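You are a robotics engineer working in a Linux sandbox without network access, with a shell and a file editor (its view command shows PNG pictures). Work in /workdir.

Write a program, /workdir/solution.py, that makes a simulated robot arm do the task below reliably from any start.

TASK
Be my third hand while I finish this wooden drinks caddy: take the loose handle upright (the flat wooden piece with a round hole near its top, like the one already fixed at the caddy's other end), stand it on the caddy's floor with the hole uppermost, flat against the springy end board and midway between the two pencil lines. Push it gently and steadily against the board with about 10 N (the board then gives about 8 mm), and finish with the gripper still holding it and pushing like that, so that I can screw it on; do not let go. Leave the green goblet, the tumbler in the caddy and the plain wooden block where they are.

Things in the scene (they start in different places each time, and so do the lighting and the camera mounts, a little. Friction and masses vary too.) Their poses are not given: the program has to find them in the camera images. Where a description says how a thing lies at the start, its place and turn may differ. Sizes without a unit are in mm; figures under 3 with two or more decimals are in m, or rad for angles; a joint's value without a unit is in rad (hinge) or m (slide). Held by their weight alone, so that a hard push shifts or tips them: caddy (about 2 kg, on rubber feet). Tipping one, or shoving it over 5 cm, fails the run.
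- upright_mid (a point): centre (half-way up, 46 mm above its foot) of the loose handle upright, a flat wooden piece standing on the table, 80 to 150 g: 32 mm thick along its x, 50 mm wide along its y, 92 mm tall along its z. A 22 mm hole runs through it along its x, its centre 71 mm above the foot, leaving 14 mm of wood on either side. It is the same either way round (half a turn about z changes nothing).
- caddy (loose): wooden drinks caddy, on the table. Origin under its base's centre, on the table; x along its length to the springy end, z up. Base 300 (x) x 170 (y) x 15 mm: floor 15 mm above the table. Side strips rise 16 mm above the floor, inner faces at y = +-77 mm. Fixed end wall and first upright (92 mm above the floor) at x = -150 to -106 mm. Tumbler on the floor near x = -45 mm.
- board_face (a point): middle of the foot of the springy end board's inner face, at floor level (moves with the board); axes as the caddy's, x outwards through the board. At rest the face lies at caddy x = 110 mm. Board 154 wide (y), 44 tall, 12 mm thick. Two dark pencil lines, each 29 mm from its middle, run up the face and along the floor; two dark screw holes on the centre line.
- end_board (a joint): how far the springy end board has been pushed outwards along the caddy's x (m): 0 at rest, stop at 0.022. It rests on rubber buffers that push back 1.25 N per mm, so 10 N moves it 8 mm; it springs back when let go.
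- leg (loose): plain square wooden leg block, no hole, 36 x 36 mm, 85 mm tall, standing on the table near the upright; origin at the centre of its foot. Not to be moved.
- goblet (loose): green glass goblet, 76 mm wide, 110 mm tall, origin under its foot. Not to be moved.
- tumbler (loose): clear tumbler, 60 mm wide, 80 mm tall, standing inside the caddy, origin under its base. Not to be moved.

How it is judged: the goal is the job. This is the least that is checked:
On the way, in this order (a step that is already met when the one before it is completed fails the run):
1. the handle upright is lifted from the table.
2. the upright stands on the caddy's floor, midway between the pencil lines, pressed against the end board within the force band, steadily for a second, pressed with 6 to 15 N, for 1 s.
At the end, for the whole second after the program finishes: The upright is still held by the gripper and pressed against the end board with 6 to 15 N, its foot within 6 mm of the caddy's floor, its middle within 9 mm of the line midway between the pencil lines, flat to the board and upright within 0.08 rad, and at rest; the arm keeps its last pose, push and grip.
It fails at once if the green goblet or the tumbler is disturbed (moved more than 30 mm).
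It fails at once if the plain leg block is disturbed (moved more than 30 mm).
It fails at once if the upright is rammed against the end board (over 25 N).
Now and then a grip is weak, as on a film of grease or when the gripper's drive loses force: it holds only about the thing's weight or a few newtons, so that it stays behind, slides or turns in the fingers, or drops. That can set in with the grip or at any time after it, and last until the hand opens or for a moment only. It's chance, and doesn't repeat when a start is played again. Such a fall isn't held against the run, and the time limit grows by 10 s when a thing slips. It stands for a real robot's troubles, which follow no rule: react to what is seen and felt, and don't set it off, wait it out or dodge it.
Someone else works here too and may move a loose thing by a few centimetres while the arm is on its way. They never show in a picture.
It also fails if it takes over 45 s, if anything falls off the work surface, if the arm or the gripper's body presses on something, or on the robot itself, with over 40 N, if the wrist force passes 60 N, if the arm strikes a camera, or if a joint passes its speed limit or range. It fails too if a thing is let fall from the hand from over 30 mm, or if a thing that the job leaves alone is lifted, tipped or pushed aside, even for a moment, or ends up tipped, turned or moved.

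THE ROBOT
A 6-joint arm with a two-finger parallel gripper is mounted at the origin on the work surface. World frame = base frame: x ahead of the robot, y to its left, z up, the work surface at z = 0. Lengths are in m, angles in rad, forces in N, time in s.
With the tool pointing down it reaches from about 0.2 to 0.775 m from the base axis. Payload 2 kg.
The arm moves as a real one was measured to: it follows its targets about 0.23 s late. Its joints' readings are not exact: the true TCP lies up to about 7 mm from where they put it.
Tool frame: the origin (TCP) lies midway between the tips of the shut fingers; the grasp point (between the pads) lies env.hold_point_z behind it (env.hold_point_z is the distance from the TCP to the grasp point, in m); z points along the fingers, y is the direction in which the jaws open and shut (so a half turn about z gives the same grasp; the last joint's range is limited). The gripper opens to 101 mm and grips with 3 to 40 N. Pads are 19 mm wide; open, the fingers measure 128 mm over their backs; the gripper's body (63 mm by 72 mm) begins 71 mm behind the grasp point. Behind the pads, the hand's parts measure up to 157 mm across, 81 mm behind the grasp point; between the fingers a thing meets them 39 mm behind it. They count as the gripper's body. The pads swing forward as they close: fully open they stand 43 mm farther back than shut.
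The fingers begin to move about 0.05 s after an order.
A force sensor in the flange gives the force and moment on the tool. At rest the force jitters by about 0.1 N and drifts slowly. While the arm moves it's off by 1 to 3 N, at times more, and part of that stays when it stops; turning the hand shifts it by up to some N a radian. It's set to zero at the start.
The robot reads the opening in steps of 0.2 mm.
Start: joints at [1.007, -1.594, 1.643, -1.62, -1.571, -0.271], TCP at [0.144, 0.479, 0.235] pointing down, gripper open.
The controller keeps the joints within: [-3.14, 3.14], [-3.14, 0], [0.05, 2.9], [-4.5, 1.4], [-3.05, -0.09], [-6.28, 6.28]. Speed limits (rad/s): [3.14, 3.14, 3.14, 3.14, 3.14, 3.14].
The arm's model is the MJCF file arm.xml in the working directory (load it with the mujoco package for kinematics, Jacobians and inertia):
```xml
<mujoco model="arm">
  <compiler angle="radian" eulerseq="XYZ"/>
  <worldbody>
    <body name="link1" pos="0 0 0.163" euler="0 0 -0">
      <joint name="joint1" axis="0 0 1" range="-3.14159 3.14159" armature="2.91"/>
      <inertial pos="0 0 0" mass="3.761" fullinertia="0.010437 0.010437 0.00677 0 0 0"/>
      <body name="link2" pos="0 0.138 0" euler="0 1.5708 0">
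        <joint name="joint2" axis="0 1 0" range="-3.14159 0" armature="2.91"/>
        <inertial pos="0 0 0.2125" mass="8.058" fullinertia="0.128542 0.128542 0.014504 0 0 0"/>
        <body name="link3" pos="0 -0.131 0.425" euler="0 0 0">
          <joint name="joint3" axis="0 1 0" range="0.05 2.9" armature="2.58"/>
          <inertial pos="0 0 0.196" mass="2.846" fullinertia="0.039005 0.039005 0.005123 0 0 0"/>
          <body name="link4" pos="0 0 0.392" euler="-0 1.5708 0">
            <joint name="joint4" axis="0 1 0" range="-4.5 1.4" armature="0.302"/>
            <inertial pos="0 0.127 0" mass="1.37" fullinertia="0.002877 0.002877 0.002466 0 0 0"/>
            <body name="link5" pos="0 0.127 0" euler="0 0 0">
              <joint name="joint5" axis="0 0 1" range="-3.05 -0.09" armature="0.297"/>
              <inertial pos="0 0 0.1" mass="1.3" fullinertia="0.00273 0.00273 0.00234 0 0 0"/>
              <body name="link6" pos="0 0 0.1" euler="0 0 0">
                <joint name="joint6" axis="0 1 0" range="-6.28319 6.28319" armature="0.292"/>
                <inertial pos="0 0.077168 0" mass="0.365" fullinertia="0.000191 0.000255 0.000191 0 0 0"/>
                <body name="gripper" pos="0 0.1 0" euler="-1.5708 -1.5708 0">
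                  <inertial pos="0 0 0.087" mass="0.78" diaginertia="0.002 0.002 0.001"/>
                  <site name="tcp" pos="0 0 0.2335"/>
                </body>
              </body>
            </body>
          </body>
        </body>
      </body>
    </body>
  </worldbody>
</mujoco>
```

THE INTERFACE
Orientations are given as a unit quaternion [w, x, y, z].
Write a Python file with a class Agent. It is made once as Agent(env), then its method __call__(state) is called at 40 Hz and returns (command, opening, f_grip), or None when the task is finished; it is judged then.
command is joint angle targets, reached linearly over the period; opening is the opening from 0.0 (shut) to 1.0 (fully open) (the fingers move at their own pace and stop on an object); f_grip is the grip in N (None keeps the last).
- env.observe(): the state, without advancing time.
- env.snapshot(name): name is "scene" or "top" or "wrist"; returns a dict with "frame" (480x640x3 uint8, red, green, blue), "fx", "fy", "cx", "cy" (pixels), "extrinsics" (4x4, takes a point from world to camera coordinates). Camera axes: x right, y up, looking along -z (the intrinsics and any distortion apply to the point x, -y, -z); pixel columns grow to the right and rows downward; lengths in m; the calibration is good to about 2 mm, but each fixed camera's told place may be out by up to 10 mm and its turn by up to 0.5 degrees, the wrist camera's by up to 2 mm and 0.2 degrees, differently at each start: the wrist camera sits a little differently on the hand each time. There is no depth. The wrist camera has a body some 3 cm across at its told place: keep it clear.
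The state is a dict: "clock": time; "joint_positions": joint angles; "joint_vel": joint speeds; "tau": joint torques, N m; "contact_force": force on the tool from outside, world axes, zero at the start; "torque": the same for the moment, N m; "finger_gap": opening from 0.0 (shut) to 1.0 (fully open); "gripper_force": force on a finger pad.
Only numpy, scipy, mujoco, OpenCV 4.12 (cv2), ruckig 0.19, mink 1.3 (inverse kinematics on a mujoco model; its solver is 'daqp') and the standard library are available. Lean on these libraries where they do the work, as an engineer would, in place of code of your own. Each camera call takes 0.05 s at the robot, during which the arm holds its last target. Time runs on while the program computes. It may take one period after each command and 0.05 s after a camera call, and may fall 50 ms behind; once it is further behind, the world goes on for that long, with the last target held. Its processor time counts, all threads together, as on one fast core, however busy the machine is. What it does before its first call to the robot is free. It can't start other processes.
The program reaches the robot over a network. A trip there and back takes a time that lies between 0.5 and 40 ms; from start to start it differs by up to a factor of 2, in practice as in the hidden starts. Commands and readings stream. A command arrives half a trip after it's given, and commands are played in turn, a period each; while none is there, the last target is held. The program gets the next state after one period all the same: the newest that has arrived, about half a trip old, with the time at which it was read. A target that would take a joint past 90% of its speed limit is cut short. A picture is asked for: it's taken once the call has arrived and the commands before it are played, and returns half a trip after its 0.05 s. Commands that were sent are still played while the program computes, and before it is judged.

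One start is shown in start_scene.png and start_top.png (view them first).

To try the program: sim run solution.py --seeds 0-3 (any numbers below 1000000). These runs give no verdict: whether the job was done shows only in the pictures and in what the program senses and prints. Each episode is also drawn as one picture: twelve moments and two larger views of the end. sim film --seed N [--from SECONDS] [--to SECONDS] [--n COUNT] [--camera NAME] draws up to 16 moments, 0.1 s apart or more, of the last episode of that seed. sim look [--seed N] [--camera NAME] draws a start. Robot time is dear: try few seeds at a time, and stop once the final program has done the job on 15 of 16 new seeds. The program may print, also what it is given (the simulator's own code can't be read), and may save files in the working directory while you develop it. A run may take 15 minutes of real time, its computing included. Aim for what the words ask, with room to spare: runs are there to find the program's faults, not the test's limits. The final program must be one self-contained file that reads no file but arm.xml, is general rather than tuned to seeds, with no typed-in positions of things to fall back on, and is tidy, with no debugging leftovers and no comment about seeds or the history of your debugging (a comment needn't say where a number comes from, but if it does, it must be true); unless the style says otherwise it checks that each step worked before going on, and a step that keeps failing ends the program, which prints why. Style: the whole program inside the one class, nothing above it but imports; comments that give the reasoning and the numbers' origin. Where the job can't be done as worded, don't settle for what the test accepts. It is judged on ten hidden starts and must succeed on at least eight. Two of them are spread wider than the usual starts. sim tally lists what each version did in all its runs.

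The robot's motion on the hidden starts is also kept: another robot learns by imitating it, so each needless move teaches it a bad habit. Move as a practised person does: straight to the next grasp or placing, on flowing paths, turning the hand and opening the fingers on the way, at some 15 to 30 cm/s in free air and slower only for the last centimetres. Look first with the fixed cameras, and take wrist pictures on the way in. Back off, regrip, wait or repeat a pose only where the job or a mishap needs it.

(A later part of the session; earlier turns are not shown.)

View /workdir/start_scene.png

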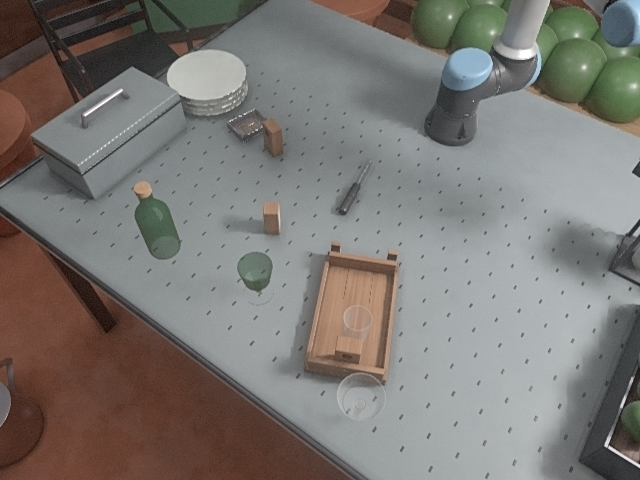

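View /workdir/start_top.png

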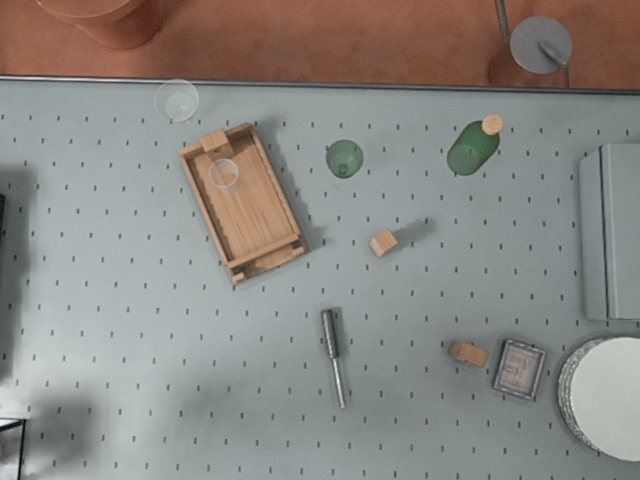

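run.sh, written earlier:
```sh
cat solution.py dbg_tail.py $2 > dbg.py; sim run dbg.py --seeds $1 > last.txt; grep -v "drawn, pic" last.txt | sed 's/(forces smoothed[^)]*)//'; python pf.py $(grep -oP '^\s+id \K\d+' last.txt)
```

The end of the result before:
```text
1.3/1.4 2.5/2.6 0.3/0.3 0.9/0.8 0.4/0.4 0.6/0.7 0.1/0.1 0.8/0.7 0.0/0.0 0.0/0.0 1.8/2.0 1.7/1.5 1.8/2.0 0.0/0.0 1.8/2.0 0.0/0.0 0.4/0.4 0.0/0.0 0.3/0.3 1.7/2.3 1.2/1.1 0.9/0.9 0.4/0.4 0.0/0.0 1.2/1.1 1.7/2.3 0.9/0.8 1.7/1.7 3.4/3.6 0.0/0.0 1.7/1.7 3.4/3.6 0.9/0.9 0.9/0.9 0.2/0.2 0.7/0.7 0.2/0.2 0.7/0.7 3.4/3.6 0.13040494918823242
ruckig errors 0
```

```bash
cd /workdir && cat solution.py
```

```bash
cd /workdir && cat run.sh dbg_tail.py; sim tally; ls
```

```text
import itertools
from collections import deque
from types import SimpleNamespace

import cv2
import mink
import mujoco
import numpy as np
import ruckig
from scipy.spatial.distance import cdist


class Agent:
    """Stands the loose upright in the caddy and holds it against the springy board with 10 N.

    Things are found by fitting box models to their edges in the pictures: first in the two fixed
    cameras, then on the way in with the wrist camera, which shares the hand's position error and
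    so cancels it. The upright is gripped from above across its width. That keeps the pads off the
    hole and off the board, and the jaws centre it. The floor and the board are found by touch.

    The job is a generator that yields once per control period. It only sets goals; __call__ turns
    them into smooth joint targets, so a goal can be changed in flight without stopping.
    """

    class Mishap(Exception):
        """A step did not work, but the job can be taken up again."""

    class Failure(Exception):
        """The job cannot go on."""

    PERIOD = 0.025
    LAG = 0.23
    TRIES = 6

    # Shapes as boxes (x0, x1, y0, y1, z0, z1) in mm, from the task's description. The upright's
    # origin is its centre. The fixed wall's height, the strips' ends and the two buffer posts are
    # not described; they were matched to the pictures.
    UPRIGHT = [(-16, 16, -25, 25, -46, 46)]
    LEG = [(-18, 18, -18, 18, 0, 85)]
    CADDY = [(-150, 150, -85, 85, 0, 15), (-150, 110, 77, 85, 15, 31), (-150, 110, -85, -77, 15, 31),
             (-150, -138, -82, 82, 15, 55), (-138, -106, -25, 25, 15, 107), (110, 122, -77, 77, 15, 59),
             (144, 152, 55, 77, 15, 59), (144, 152, -77, -55, 15, 59)]
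    # The clear tumbler is not looked for: this box is its described place with 25 mm to spare.
    TUMBLER = [(-100, 10, -60, 60, 15, 95)]
    HALF = np.array([0.016, 0.025, 0.046])    # the upright's half sizes
    HOLE_Z, HOLE_RADIUS = 0.025, 0.011        # its hole, measured from its centre
    FLOOR, BOARD_X, BOARD_TOP = 0.015, 0.110, 0.059
    LINE_Y, LINE_END = 0.029, 0.030           # the pencil lines; their end was measured in pictures
    GOBLET_HEIGHT = 0.110
    # (red - blue) / brightness measures about 0.14 on the wood and -0.015 on the table.
    WOOD = 0.06

    STROKE = 0.101
    GRIP = 40.0             # the push is carried by the pads' friction, so grip fully
    # The palm meets a thing 54 mm behind the TCP; this leaves 11 mm over the upright's top while
    # keeping the pads low, near the line of the push.
    GRASP_DEPTH = 0.043
    MOST_SLIDE = 0.035      # how far the upright can slide down before it leaves the pads
    CRUISE = 0.28
    CARRY_FOOT = 0.080      # the foot's height on the way: 21 mm over the board
    # The upright's distance from the board while passing its top edge, and on reaching the floor.
    PASSING_GAP, LANDING_GAP = 0.020, 0.010

    HOVER = 0.0035          # over the floor when meeting the board
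    PUSH = 10.0
    LEAST_SLIP = 6.0        # what gives way under less than this is the grip, not the caddy
    # Weight put on the floor: as a rule, and where the caddy would slide under the push.
    BEAR_DOWN, BEAR_HARD = 7.0, 20.0
    BOARD_STIFFNESS = 1250.0
    FLOOR_STIFFNESS = 16e3  # measured by pressing the upright on the caddy's floor
    ARM_STIFFNESS = 7400.0  # measured: the hand stays 1.1 to 1.6 mm short of its target at 10 N
    # The last joint's origin lies this far behind the TCP; the moment readings match a pivot there.
    WRIST = 0.3335

    def __init__(self, env):
        cv2.setNumThreads(1)
        self.env = env
        self.shapes = {name: self.corners(boxes) for name, boxes in
                       dict(upright=self.UPRIGHT, leg=self.LEG, caddy=self.CADDY, tumbler=self.TUMBLER).items()}
        model = mujoco.MjModel.from_xml_path("arm.xml")
        self.sensed, self.commanded = mink.Configuration(model), mink.Configuration(model)
        self.ik_task = mink.FrameTask("tcp", "site", position_cost=1.0, orientation_cost=0.3)
        self.ik_limits = [mink.ConfigurationLimit(model)]
        # Level motion (x, y, yaw, tilt) and height run apart, so that one can flow into the other.
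        self.level, self.height = self.mover(4), self.mover(1)
        self.opening = 1.0
        self.state = self.hand = None     # the latest readings, and the hand pose they give
        self.recent = deque(maxlen=8)     # the last 0.2 s of readings
        self.mount = None                 # the wrist camera in the tool frame
        self.poses = {}                   # where the caddy, the leg and the upright are
        self.caddy_in_scene = None        # the caddy as the scene camera last saw it
        self.scene_centre = None          # that camera's corrected picture centre
        self.scene_to_arm = np.eye(4)     # from its view of the caddy to the wrist camera's
        self.table = 0.0                  # the table's height as the arm's readings have it
        self.glassware = None             # (x, y, top) samples of the green glass things
        self.aligned = False              # whether these have had the wrist camera's correction
        self.held = None                  # the upright in the tool frame, while it is gripped
        self.held_gap = self.held_force = 0.0
        self.was_lost = False             # once it has been, it may be any way up
        self.unloaded = None              # force and moment when the hand last touched nothing
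        self.steps = self.job()

    def __call__(self, state):
        first = self.state is None
        self.state = state
        self.recent.append(state)
        self.sensed.update(state["joint_positions"])
        self.hand = self.sensed.get_transform_frame_to_world("tcp", "site").as_matrix()
        if first:
            self.commanded.update(state["joint_positions"])
            for mover, start in ((self.level, [*self.hand[:2, 3], self.yaw(self.hand), 0.0]),
                                 (self.height, [self.hand[2, 3]])):
                mover.input.current_position = mover.input.target_position = start
        try:
            next(self.steps)
        except StopIteration:
            return None
        except self.Failure as why:
            print(f"Giving up: {why}.")
            return None
        for mover in (self.level, self.height):
            mover.planner.update(mover.input, mover.output)
            mover.output.pass_to_input(mover.input)
        x, y, yaw, tilt = self.level.input.current_position
        target = self.tool_pose([x, y, self.height.input.current_position[0]], yaw, tilt)
        self.ik_task.set_target(mink.SE3.from_matrix(target))
        for _ in range(2):
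            step = mink.solve_ik(self.commanded, [self.ik_task], 1.0, "daqp", damping=1e-5, limits=self.ik_limits)
            self.commanded.integrate_inplace(step, 1.0)
        return self.commanded.q.copy(), self.opening, self.GRIP

    # ------------------------------------------------------------------ the job

    def job(self):
        self.survey()
        for _ in range(self.TRIES):
            try:
                grasp = yield from self.fetch()
                if not grasp.final:
                    yield from self.stand_up(grasp)
                    continue
                if not self.in_lane():
                    yield from self.carry()
                    yield from self.lower()
                yield from self.press()
                return
            except self.Mishap as why:
                print(f"{self.state['clock']:.1f} s: {why}; taking it up again.")
                if self.poses["upright"] is None:
                    yield from self.look_for_upright()
        raise self.Failure(f"the upright was not in place after {self.TRIES} grasps")

    def fetch(self):
        """Goes to the upright, correcting from wrist pictures on the way in, and grips it."""
        grasp = self.choose_grasp()
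        self.opening = grasp.gap / self.STROKE
        if not self.straddles(grasp):
            grasp = yield from self.come_over(grasp)
            self.go_height(self.aim(grasp)[2], 0.15)
            # One more picture while there is still room to pull up before the tips reach the top.
            yield from self.until(lambda: self.hand[2, 3] < self.aim(grasp)[2] + 0.060)
            if (self.track_upright(self.look("wrist")) or 0.0) > 0.008:
                self.go_height(self.aim(grasp)[2] + 0.09, 0.2, 2.0)
                yield from self.until(self.settled)
                raise self.Mishap("the upright is no longer under the hand")
        *goal, yaw = self.aim(grasp)
        self.go_level(goal, yaw, grasp.tilt)
        self.go_height(goal[2], 0.15)
        free = self.mean("contact_force")[2]
        # 12 N is well above the sensor's error in motion.
        blocked = lambda: self.state["contact_force"][2] - free > 12
        yield from self.until(lambda: blocked() or np.linalg.norm(self.hand[:3, 3] - goal) < 0.002)
        if blocked():
            self.go_height(goal[2] + 0.09, 0.2, 3.0)
            yield from self.until(self.settled)
            raise self.Mishap("the fingers came down on something")
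        yield from self.close(grasp)
        return grasp

    def come_over(self, grasp):
        """Brings the hand over the upright, already sinking, until a picture confirms the aim."""
        *goal, yaw = self.aim(grasp)
        over = max(goal[2] + 0.11, self.tallest_on_way(goal) + 0.035)
        if self.hand[2, 3] < over - 0.02:
            self.go_height(over, 0.2)
            yield from self.until(lambda: self.hand[2, 3] > over - 0.045)
        else:
            # Lose the spare height evenly along the way.
            slope = (self.hand[2, 3] - over) / max(self.distance(goal) - 0.1, 0.05)
            self.go_height(over, np.clip(slope * self.CRUISE, 0.02, 0.15))
        for near in (0.11, 0.035, 0.02, 0.01, 0.01):
            self.go_level(goal, yaw, grasp.tilt)
            yield from self.until(lambda: self.distance(goal) < near and self.turn_left() < 3 * near + 0.1)
            before = dict(self.poses)
            shift = self.track_upright(self.look("wrist"))
            if shift is None:
                continue
            if not self.aligned:
                self.align_neighbours(before)
            grasp = self.choose_grasp()
            self.opening = grasp.gap / self.STROKE
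            *goal, yaw = self.aim(grasp)
            self.go_level(goal, yaw, grasp.tilt)
            self.go_height(max(goal[2] + 0.06, self.GOBLET_HEIGHT), 0.12)
            if near < 0.1 and shift < 0.008 and self.turn_left() < 0.3:
                return grasp
        self.poses["upright"] = None
        raise self.Mishap("the wrist camera does not find the upright")

    def close(self, grasp):
        """Grips, checks the width that was caught, and notes how the upright sits in the hand."""
        self.unloaded = self.wrench(4)
        self.opening = 0.0
        yield from self.tick()
        self.watch_caddy()
        yield from self.wait(0.1)
        yield from self.until(lambda: abs(self.recent[-3]["finger_gap"] - self.state["finger_gap"]) < 0.003)
        if abs(self.gap() - grasp.width) > 0.004:
            caught, self.opening, self.poses["upright"] = self.gap(), grasp.gap / self.STROKE, None
            yield from self.wait(0.6)
            raise self.Mishap(f"the fingers closed to {caught * 1000:.0f} mm")
        # The pads have squared the upright up and centred it; the picture adds the rest.
        guess = np.linalg.inv(self.hand) @ self.poses["upright"]
        guess[:3, :3], guess[1, 3] = grasp.inside[:3, :3], 0.0
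        self.held_gap = self.gap()
        if grasp.final and not self.in_caddy(self.hand[:3, 3]):
            self.table = self.poses["upright"][2, 3] - self.HALF[2]
        self.held_force = min(self.state["gripper_force"], self.GRIP + 1)
        view = self.look("wrist")
        self.held = self.fit_in_hand(view, guess, [0.003, 0.002, 0.002, 0.003, 0.01, 0.003]).pose
        if self.was_lost and grasp.final and not self.hole_is_up(view, view.hand @ self.held):
            raise self.Failure("the upright has come to stand on its head")

    def carry(self):
        """Lifts the upright, checks that it came along, and takes it over its place in the caddy."""
        start = self.hand[2, 3]
        *goal, yaw = self.place(self.PASSING_GAP)
        over = self.foot_to_hand(max(self.CARRY_FOOT, self.tallest_on_way(goal) + 0.02))
        self.go_height(over, 0.2)
        yield from self.until(lambda: self.hand[2, 3] > start + 0.010 or self.grip_is_weak())
        if self.grip_is_weak():
            yield from self.put_back(start)
            raise self.Mishap("the grip went weak at the lift")
        if self.slippage(self.look("wrist")):
            yield from self.put_back(start)
            raise self.Mishap("the upright slipped as it was lifted")
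        # Set off at once unless something stands close by; the foot climbs at least 1 in 2.5.
        clear = self.foot_to_hand(self.tallest_on_way(goal, slope=0.4))
        yield from self.until(lambda: self.height.input.current_position[0] > min(clear, over - 0.001))
        for near in (0.11, 0.04, 0.015, 0.01, 0.01):
            self.go_level(goal, yaw)
            yield from self.until(lambda: self.distance(goal) < near and self.turn_left() < 3 * near + 0.05)
            last = near < 0.1 and not self.watch_caddy()
            view = self.look("wrist")
            shift = self.track_caddy(view)
            *goal, yaw = self.place(self.PASSING_GAP)
            if last and shift is not None and shift < 0.008:
                self.go_level(goal, yaw)
                self.scene_to_arm = self.poses["caddy"] @ np.linalg.inv(self.caddy_in_scene)
                if early := self.slippage(view):
                    yield from self.until(lambda: self.distance(goal) < 0.004)
                    yield from self.set_down(goal[2], early)
                    raise self.Mishap("the upright slipped on the way")
                return
        raise self.Failure("the wrist camera does not find the caddy")

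    def lower(self):
        """Lowers the upright into the caddy, correcting from one more picture on the way."""
        self.go_height(self.place(self.PASSING_GAP)[2] + self.HOVER, 0.15)
        yield from self.until(lambda: self.hand[2, 3] < self.place(self.PASSING_GAP)[2] + 0.045)
        view = self.look("wrist")
        early = self.slippage(view)
        self.track_caddy(view)
        *goal, yaw = self.place(self.LANDING_GAP)
        self.go_level(goal, yaw)
        self.go_height(goal[2] + self.HOVER, 0.15)
        if early:
            yield from self.set_down(goal[2], early)
            raise self.Mishap("the upright slipped on the way down")
        yield from self.until(lambda: self.hand[2, 3] < goal[2] + self.HOVER + 0.008)
        self.unloaded = self.wrench(4)

    def press(self):
        """Pushes the upright against the board, stands it on the floor and checks that it stays so."""
< truncated lines 285-918 >
...t still sits well in the hand, else how much too low its foot may hang."""
        fit = self.fit_in_hand(view, self.held, [0.005, 0, 0.005, 0, 0.1, 0])
        if fit.match < 0.5:
            return self.MOST_SLIDE
        sideways, _, down = fit.pose[:3, 3] - self.held[:3, 3]
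        turned = np.linalg.norm(cv2.Rodrigues(fit.pose[:3, :3] @ self.held[:3, :3].T)[0])
        # 0.04 rad is half the tilt that the job allows; the fit is good to about 0.02.
        if turned > 0.04 or abs(sideways) > 0.003 or fit.pose[2, 3] > self.HALF[2] - self.GRASP_DEPTH + 0.008:
            return max(down, 0.0) + self.HALF[0] * turned + 0.005
        # A short slide straight down does no harm once it is allowed for.
        if abs(down) > 0.002:
            self.held[2, 3] += down
        return 0.0

    def in_caddy(self, points):
        local = self.apply(np.linalg.inv(self.poses["caddy"]), points)
        return (abs(local[..., 0]) < 0.15) & (abs(local[..., 1]) < 0.085)

    def ground(self, points):
        """The height of what a thing would stand on: the caddy's floor or the table."""
        return np.where(self.in_caddy(points), self.poses["caddy"][2, 3] + self.FLOOR, self.table)

    def hunt(self, view, spot):
        """Finds a dropped upright near a spot by trying every way it can rest. None if it is not there."""
        self.paint(view, self.shapes["leg"], self.poses["leg"], view.hidden)
        steps = np.arange(-0.16, 0.161, 0.005)
        grid = np.stack(np.meshgrid(steps + spot[0], steps + spot[1], 0.0), -1).reshape(-1, 3)
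        grid[:, 2] = self.ground(grid)
        x, y, _ = self.apply(np.linalg.inv(self.poses["caddy"]), grid).T
        # Edge strength across eight directions, capped so that many weak edges beat one strong one.
        slopes = [cv2.GaussianBlur(cv2.Sobel(view.grey + view.warmth, -1, *order), (0, 0), 1) / 8
                  for order in ((1, 0), (0, 1))]
        strength = [cv2.dilate(abs(slopes[0] * np.cos(a) + slopes[1] * np.sin(a)).clip(0, 5), np.ones((5, 5)))
                    for a in np.arange(8, dtype=np.float32) * np.float32(np.pi / 8)]
        # The table and the caddy's free floor are searched apart, lest its grain crowd out the table.
        fits = []
        caddy = self.paint(view, self.shapes["caddy"], self.poses["caddy"], np.zeros_like(view.hidden))
        for places, allowed in ((grid[~self.in_caddy(grid)], caddy == 0),
                                (grid[(x > -0.02) & (x < self.BOARD_X - 0.012) & (abs(y) < 0.064)], caddy > 0)):
            solid = cv2.erode(view.wood * (allowed & (view.hidden == 0)), np.ones((13, 13), np.uint8))
            guesses = []
            for tip in ([0.0, 0, 0], [0, np.pi / 2, 0], [np.pi / 2, 0, 0]) if len(places) else ():
                rest = np.eye(4)
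                rest[:3, :3] = cv2.Rodrigues(np.array(tip))[0]
                centres = places + [0, 0, abs(rest[2, :3]) @ self.HALF]
                centres = centres[self.sample(solid, self.project(view, centres)) > 0.5]
                guesses += [self.best_place(view, strength, self.turned(rest, yaw), centres)
                            for yaw in np.radians(np.arange(0, 180, 10)) if len(centres)]
            fits += [self.fit([view], "upright", pose, [0.005, 0.005, 0, 0, 0, 0.2], sharp=True, reaches=(8, 6, 4, 3))
                     for _, guess in sorted(guesses, key=lambda guess: -guess[0])[:10]
                     for pose in (guess, self.turned(guess, np.pi))]
        best = max((fit for fit in fits if fit.seen > 100), key=lambda fit: fit.match, default=None)
        return best.pose if best is not None and best.match > 0.6 else None

    def hole_is_up(self, view, pose):
        """Whether the hole is at the end where a pose has it. Plain wood shows no rim."""
        face = np.sign(self.apply(np.linalg.inv(pose), view.eye)[0]) * self.HALF[0]
        y, z = np.meshgrid(np.arange(-0.014, 0.0141, 0.001), np.arange(-0.016, 0.0161, 0.001))
        rims = []
        for centre in (self.HOLE_Z, -self.HOLE_Z):
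            patch = np.stack([np.full_like(y, face), y, z + centre], -1)
            grey = self.sample(view.grey, self.project(view, self.apply(pose, patch)))
            # The grain runs along the upright, so only the hole changes the shade in that direction.
            rims.append(np.mean(grey.std(0) / (grey.mean(0) + 10)))
        return rims[0] > rims[1]

    def best_place(self, view, strength, turned, centres):
        """Of many places for the upright turned one way, the one with the most edges under its own."""
        best = (-1.0, None)
        # Which edges show changes only slowly with place, so it is worked out per 8 cm cell.
        cells = np.unique(np.floor(centres[:, :2] / 0.08), axis=0, return_inverse=True)[1]
        for cell in range(cells.max() + 1):
            places = centres[cells == cell]
            points, normals, _ = self.creases(view, self.frame(places.mean(0)) @ turned, 60, everywhere=True)
            pixels = self.project(view, self.apply(turned, points) + places[:, None])
            bins = np.round(np.arctan2(normals[:, 1], normals[:, 0]) / (np.pi / 8)).astype(int) % 8
            scores = sum(self.sample(strength[k], pixels[:, bins == k]).sum(1) for k in set(bins)) / len(points)
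            scores *= self.sample(view.wood, 0.7 * pixels + 0.3 * pixels.mean(1, keepdims=True)).mean(1)
            if scores.max() > best[0]:
                best = scores.max(), self.frame(places[scores.argmax()]) @ turned
        return best

    # ------------------------------------------------------------------ fitting models to pictures

    def look(self, camera):
        shot = self.env.snapshot(camera)
        red, green, blue = cv2.split(shot["frame"].astype(np.float32))
        warmth, total = red - blue, red + green + blue
        wood = (warmth > self.WOOD * (total + 30)) & (red > green)
        place = np.linalg.inv(shot["extrinsics"])
        view = SimpleNamespace(rgb=shot["frame"], grey=total / 3, warmth=warmth, wood=wood.astype(np.float32),
                               hidden=np.zeros(red.shape, np.uint8), extrinsics=np.array(shot["extrinsics"]),
                               eye=place[:3, 3], focal=np.array([shot["fx"], -shot["fy"]]),
                               centre=np.array([shot["cx"], shot["cy"]]))
        if camera == "wrist":
            # The hand has moved on since the last readings; the picture's own pose is the true one.
            view.hand = place @ np.linalg.inv(self.mount)
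            self.paint(view, self.hand_shape(self.gap())[:-2], view.hand, view.hidden)
        return view

    def fit(self, views, name, pose, freedom, drift=0.0, reaches=(18, 10, 5, 4), sharp=False):
        """Moves a model until its edges lie on the pictures' (reweighted Gauss-Newton).

        freedom: how far the pose may be out, along and about x, y and z. drift: how many pixels
        each picture may be shifted. reaches: how far to look for an edge in each round, in pixels.
        sharp: use all the upright's edges and its hole instead of the wood-coloured outline.
        """
        pose, moved = pose.copy(), np.zeros(6 + 2 * len(views))
        prior = np.r_[freedom, np.full(2 * len(views), drift)].clip(1e-6) ** -2
        for reach in reaches:
            normal, pull, errors = np.diag(prior), -prior * moved, [np.array([np.inf])]
            for k, view in enumerate(views):
                points, normals, pixels = self.creases(view, pose) if sharp else self.outline(view, name, pose)
                if len(points) < 10:
                    continue
                own = slice(6 + 2 * k, 8 + 2 * k)
                offsets, found = self.edge_offsets(view, pixels + moved[own], normals, reach, sharp)
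                world = self.apply(pose, points)
                nudged = self.project(view, world[:, None] + 1e-4 * np.eye(3)) - pixels[:, None]
                slopes = (nudged * normals[:, None]).sum(2) / 1e-4
                jacobian = np.zeros((len(points), len(moved)))
                jacobian[:, :6] = np.c_[slopes, np.cross(world - pose[:3, 3], slopes)]
                jacobian[:, own] = normals
                # Neighbouring samples err together, so five count as one good to a pixel.
                weights = 0.2 * found / (1 + (offsets / (0.3 * reach)) ** 2)
                normal += jacobian.T @ (jacobian * weights[:, None])
                pull += jacobian.T @ (weights * offsets)
                errors.append(np.where(found, offsets, np.inf))
            step = np.linalg.solve(normal, pull)
            moved += step
            pose[:3, 3] += step[:3]
            pose[:3, :3] = cv2.Rodrigues(step[3:6])[0] @ pose[:3, :3]
        errors = np.concatenate(errors)
        return SimpleNamespace(pose=pose, shifts=moved[6:].reshape(-1, 2), seen=len(errors),
                               match=np.mean(1 / (1 + (errors / 1.5) ** 2)))

    def edge_offsets(self, view, pixels, normals, reach, sharp):
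        """How far along each normal the picture's edge lies, and whether there is one."""
        steps = np.arange(-reach - 4, reach + 5)
        lines = pixels[:, None] + steps[:, None] * normals[:, None]
        # The cameras blur colour over about four pixels, and brightness over about one.
        warmth = self.sample(view.warmth, lines)
        contrast = (warmth[:, 2:-6] + warmth[:, 3:-5] - warmth[:, 5:-3] - warmth[:, 6:-2]) / 2
        if sharp:
            grey = self.sample(view.grey, lines)
            contrast = merit = abs(grey[:, 3:-5] - grey[:, 5:-3]) + 0.5 * abs(contrast)
        else:
            wood = self.sample(view.wood, lines, outside=1) > 0.5
            merit = contrast * (wood[:, :-8] & ~wood[:, 8:])
        merit = merit * (1 - 0.5 * abs(steps[4:-4]) / reach)
        rows, best = np.arange(len(pixels)), merit.argmax(1)
        peak = best.clip(1, 2 * reach - 1)
        before, at, after = (contrast[rows, peak + k] for k in (-1, 0, 1))
        between = np.clip(0.5 * (after - before) / np.maximum(2 * at - before - after, 1e-3), -1, 1)
        return peak - reach + between, merit[rows, best] > 5

    def outline(self, view, name, pose, everywhere=False):
        """Model points on a thing's outline, with their outward normals and places in the picture."""
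        boxes = self.shapes[name]
        ends = []
        for box, pixels in zip(boxes, self.project(view, self.apply(pose, boxes))):
            hull = cv2.convexHull(pixels.astype(np.float32), returnPoints=False).ravel()
            ends.append(np.stack([box[hull], box[np.roll(hull, -1)]], 1))
        points, normals, pixels = self.spread(view, np.concatenate(ends), pose, 150 * min(len(boxes), 5))
        keep = self.sample(self.paint(view, boxes, pose, np.zeros_like(view.hidden)), pixels + 2.5 * normals) < 128
        if not everywhere:
            keep &= self.in_sight(view, pixels, normals)
        return points[keep], normals[keep], pixels[keep]

    def creases(self, view, pose, count=200, everywhere=False):
        """As outline(), for all edges of the upright that face the camera and the rim of its hole."""
        box = self.shapes["upright"][0]
        eye = self.apply(np.linalg.inv(pose), view.eye)
        facing = np.sign(box) * eye > self.HALF
        ends = [box[[a, a | bit]] for a in range(8) for bit in (1, 2, 4)
                if not a & bit and (facing[a] & facing[a | bit]).any()]
        if abs(eye[0]) > self.HALF[0]:
            angles = np.linspace(0, 2 * np.pi, 17)
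            rim = np.c_[np.full(17, np.sign(eye[0]) * self.HALF[0]), self.HOLE_RADIUS * np.cos(angles),
                        self.HOLE_Z + self.HOLE_RADIUS * np.sin(angles)]
            ends += list(np.stack([rim[:-1], rim[1:]], 1))
        points, normals, pixels = self.spread(view, np.array(ends), pose, count)
        keep = everywhere | self.in_sight(view, pixels, normals)
        return points[keep], normals[keep], pixels[keep]

    def spread(self, view, ends, pose, count):
        """Spreads sample points over a model's edges, by the edges' lengths in the picture."""
        spans = np.diff(self.project(view, self.apply(pose, ends)), axis=1)[:, 0]
        lengths = np.linalg.norm(spans, axis=1) + 1e-9
        total = np.cumsum(lengths)
        along = (np.arange(count) + 0.5) / count * total[-1]
        edge = np.searchsorted(total, along)
        left = ((total[edge] - along) / lengths[edge])[:, None]
        points = ends[edge, 0] * left + ends[edge, 1] * (1 - left)
        normals = (spans[:, ::-1] * [1, -1] / lengths[:, None])[edge]
        return points, normals, self.project(view, self.apply(pose, points))

    def in_sight(self, view, pixels, normals):
        both_sides = pixels[:, None] + np.array([[-4], [4]]) * normals[:, None]
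        return self.sample(view.hidden, both_sides, outside=255).max(1) < 128

    def paint(self, view, boxes, pose, mask):
        for pixels in self.project(view, self.apply(pose, boxes)):
            cv2.fillConvexPoly(mask, cv2.convexHull(np.round(pixels).astype(np.int32)), 255)
        return mask

    def project(self, view, points):
        local = self.apply(view.extrinsics, points)
        return view.centre + view.focal * local[..., :2] / np.maximum(-local[..., 2:], 0.01)

    @staticmethod
    def unproject(view, pixels, height):
        rays = np.c_[(pixels - view.centre) / view.focal, -np.ones(len(pixels))] @ view.extrinsics[:3, :3]
        return view.eye + rays * (height - view.eye[2]) / rays[:, 2:]

    @staticmethod
    def sample(image, pixels, outside=0):
        places = pixels.astype(np.float32).reshape(len(pixels), -1, 2)
        return cv2.remap(image, places, None, cv2.INTER_LINEAR, borderValue=outside).reshape(pixels.shape[:-1])

    # ------------------------------------------------------------------ geometry

    @staticmethod
    def corners(boxes):
        return np.array([list(itertools.product(box[0:2], box[2:4], box[4:6])) for box in boxes]) / 1000

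    @staticmethod
    def frame(position, yaw=0.0):
        pose = np.eye(4)
        pose[:2, :2] = [[np.cos(yaw), -np.sin(yaw)], [np.sin(yaw), np.cos(yaw)]]
        pose[:3, 3] = position
        return pose

    def turned(self, pose, angle):
        """A pose turned about the vertical through its own origin."""
        return self.frame(pose[:3, 3], angle) @ self.frame(-pose[:3, 3]) @ pose

    def tool_pose(self, position, yaw, tilt=0.0):
        """The hand pointing down with its x along yaw, then its fingers tilted towards that way."""
        down = np.diag([1.0, -1.0, -1.0, 1.0])
        down[:3, :3] = down[:3, :3] @ cv2.Rodrigues(np.array([0.0, tilt, 0.0]))[0]
        return self.frame(position, yaw) @ down

    @staticmethod
    def apply(pose, points):
        return np.asarray(points) @ pose[:3, :3].T + pose[:3, 3]

    @staticmethod
    def yaw(pose):
        return np.arctan2(pose[1, 0], pose[0, 0])

    @staticmethod
    def nearest(angle, to):
        return to + (angle - to + np.pi) % (2 * np.pi) - np.pi
```

```text
cat solution.py dbg_tail.py $2 > dbg.py; sim run dbg.py --seeds $1 > last.txt; grep -v "drawn, pic" last.txt | sed 's/(forces smoothed[^)]*)//'; python pf.py $(grep -oP '^\s+id \K\d+' last.txt)

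import pickle as _p, os as _o, time as _t
_Base=Agent
class Agent(_Base):
    def __init__(s,env):
        s._id='%d'%(int(_t.time()*1e3)%10**7*100+_o.getpid()%100); s._f=open(f'/workdir/data/run_{s._id}.pkl','wb'); print('id',s._id)
        s._ph=''
        class E:
            def snapshot(_,n):
                p=env.snapshot(n); s._w(('pic',n,s._ph,s.state,p,dict(s.poses),s.held)); return p
        _Base.__init__(s,E())
    def _w(s,x): _p.dump(x,s._f); s._f.flush()
    def __call__(s,st):
        r=_Base.__call__(s,st)
        g=s.steps;n=[]
        while g is not None and hasattr(g,'gi_code'):
            n.append(g.gi_code.co_name);g=g.gi_yieldfrom
        ph='/'.join(x for x in n[1:] if x not in('until','tick','wait'))
        if ph!=s._ph: s._line=getattr(s,'_line','')+f" {ph.split('/')[-1]}@{st['clock']:.1f}"
        s._ph=ph
        s._w(('st',ph,st,s.hand,list(s.level.input.current_position)+list(s.height.input.current_position),s.opening,0))
        if r is None:
            print(s._line)
            for c in('wrist','scene','top'): s.env.snapshot(c)
        return r
    def accept(s,name,fit,least=.55):
        r=_Base.accept(s,name,fit,least)
        s._line+=f" [{name[0]} m{fit.match:.2f} n{fit.seen} d{-1 if r is None else r*1000:.0f} z{fit.pose[2,3]*1000:.1f}]";return r
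    def watch_caddy(s):
        r=_Base.watch_caddy(s)
        if r: s._line+=' CADDYMOVED'
        return r
    def fit_in_hand(s,v,g,f):
        r=_Base.fit_in_hand(s,v,g,f);d=(r.pose-g)[:3,3]*1000
        s._line+=f" <h m{r.match:.2f} {d[0]:.1f},{d[1]:.1f},{d[2]:.1f} r{cv2.Rodrigues(r.pose[:3,:3]@g[:3,:3].T)[0][1,0]:.3f}>";return r
    def choose_grasp(s):
        g=_Base.choose_grasp(s);s._line=getattr(s,'_line','')+f" (room {g.room*1000:.0f} gap {g.gap*1000:.0f} yaw {g.yaw:.2f} tilt {g.tilt:.2f} {g.final})";return g
    def touch_down(s,e,early=0.):
        r=yield from _Base.touch_down(s,e,early);s._line+=f" TOUCH{(s.hand[2,3]-e)*1000:+.1f}";return r
    def hunt(s,v,spot):
        t=_t.process_time();r=_Base.hunt(s,v,spot);s._line+=f" HUNT {_t.process_time()-t:.2f}s "+('none' if r is None else f"{r[:3,3].round(3)} z-axis {r[:3,2].round(2)}");return r
versions 1-9: 43 runs
version 10, dbg.py: 1 runs, on seeds 17; peak wrist force 12 N, highest fall 3 mm, largest shift of a thing to be left alone 0 mm
version 11, dbg.py: 1 runs, on seeds 18; peak wrist force 26 N, highest fall 0 mm, largest shift of a thing to be left alone 0 mm
version 12, dbg.py: 1 runs, on seeds 19; peak wrist force 59 N, highest fall 86 mm, largest shift of a thing to be left alone 0 mm
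version 13, dbg.py: 1 runs, on seeds 20; peak wrist force 16 N, highest fall 0 mm, largest shift of a thing to be left alone 0 mm
version 14, dbg.py: 1 runs, on seeds 18; peak wrist force 25 N, highest fall 0 mm, largest shift of a thing to be left alone 0 mm
version 15, dbg.py: 1 runs, on seeds 19; peak wrist force 20 N, highest fall 74 mm, largest shift of a thing to be left alone 0 mm
version 16, dbg.py: 1 runs, on seeds 21; peak wrist force 60 N, highest fall 0 mm, largest shift of a thing to be left alone 0 mm
version 17, dbg.py: 1 runs, on seeds 21; peak wrist force 13 N, highest fall 8 mm, largest shift of a thing to be left alone 0 mm
version 18, dbg.py: 1 runs, on seeds 22; peak wrist force 4 N, highest fall 78 mm, largest shift of a thing to be left alone 0 mm
version 19, dbg.py: 1 runs, on seeds 23; peak wrist force 14 N, highest fall 0 mm, largest shift of a thing to be left alone 0 mm
version 20, dbg.py: 2 runs, on seeds 19,22; peak wrist force 22 N, highest fall 77 mm, largest shift of a thing to be left alone 2 mm
version 21, dbg.py: 1 runs, on seeds 23; peak wrist force 14 N, highest fall 0 mm, largest shift of a thing to be left alone 0 mm
The program as it stands hasn't run.
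arm.xml
data
dbg.py
dbg_tail.py
ed.py
ex.py
ex_body.py
gf.py
inj_caddy.py
inj_drop.py
inj_flat.py
inj_side.py
last.txt
lg.py
mont.py
off.py
pf.py
pics
probe.py
run.sh
solution.py
sp.py
start_scene.png
start_top.png
t1.py
t10.py
t2.py
t3.py
t4.py
t5.py
t6.py
t7.py
t8.py
t9.py
v1.py
vis.py
z2.py
zoom.py
```

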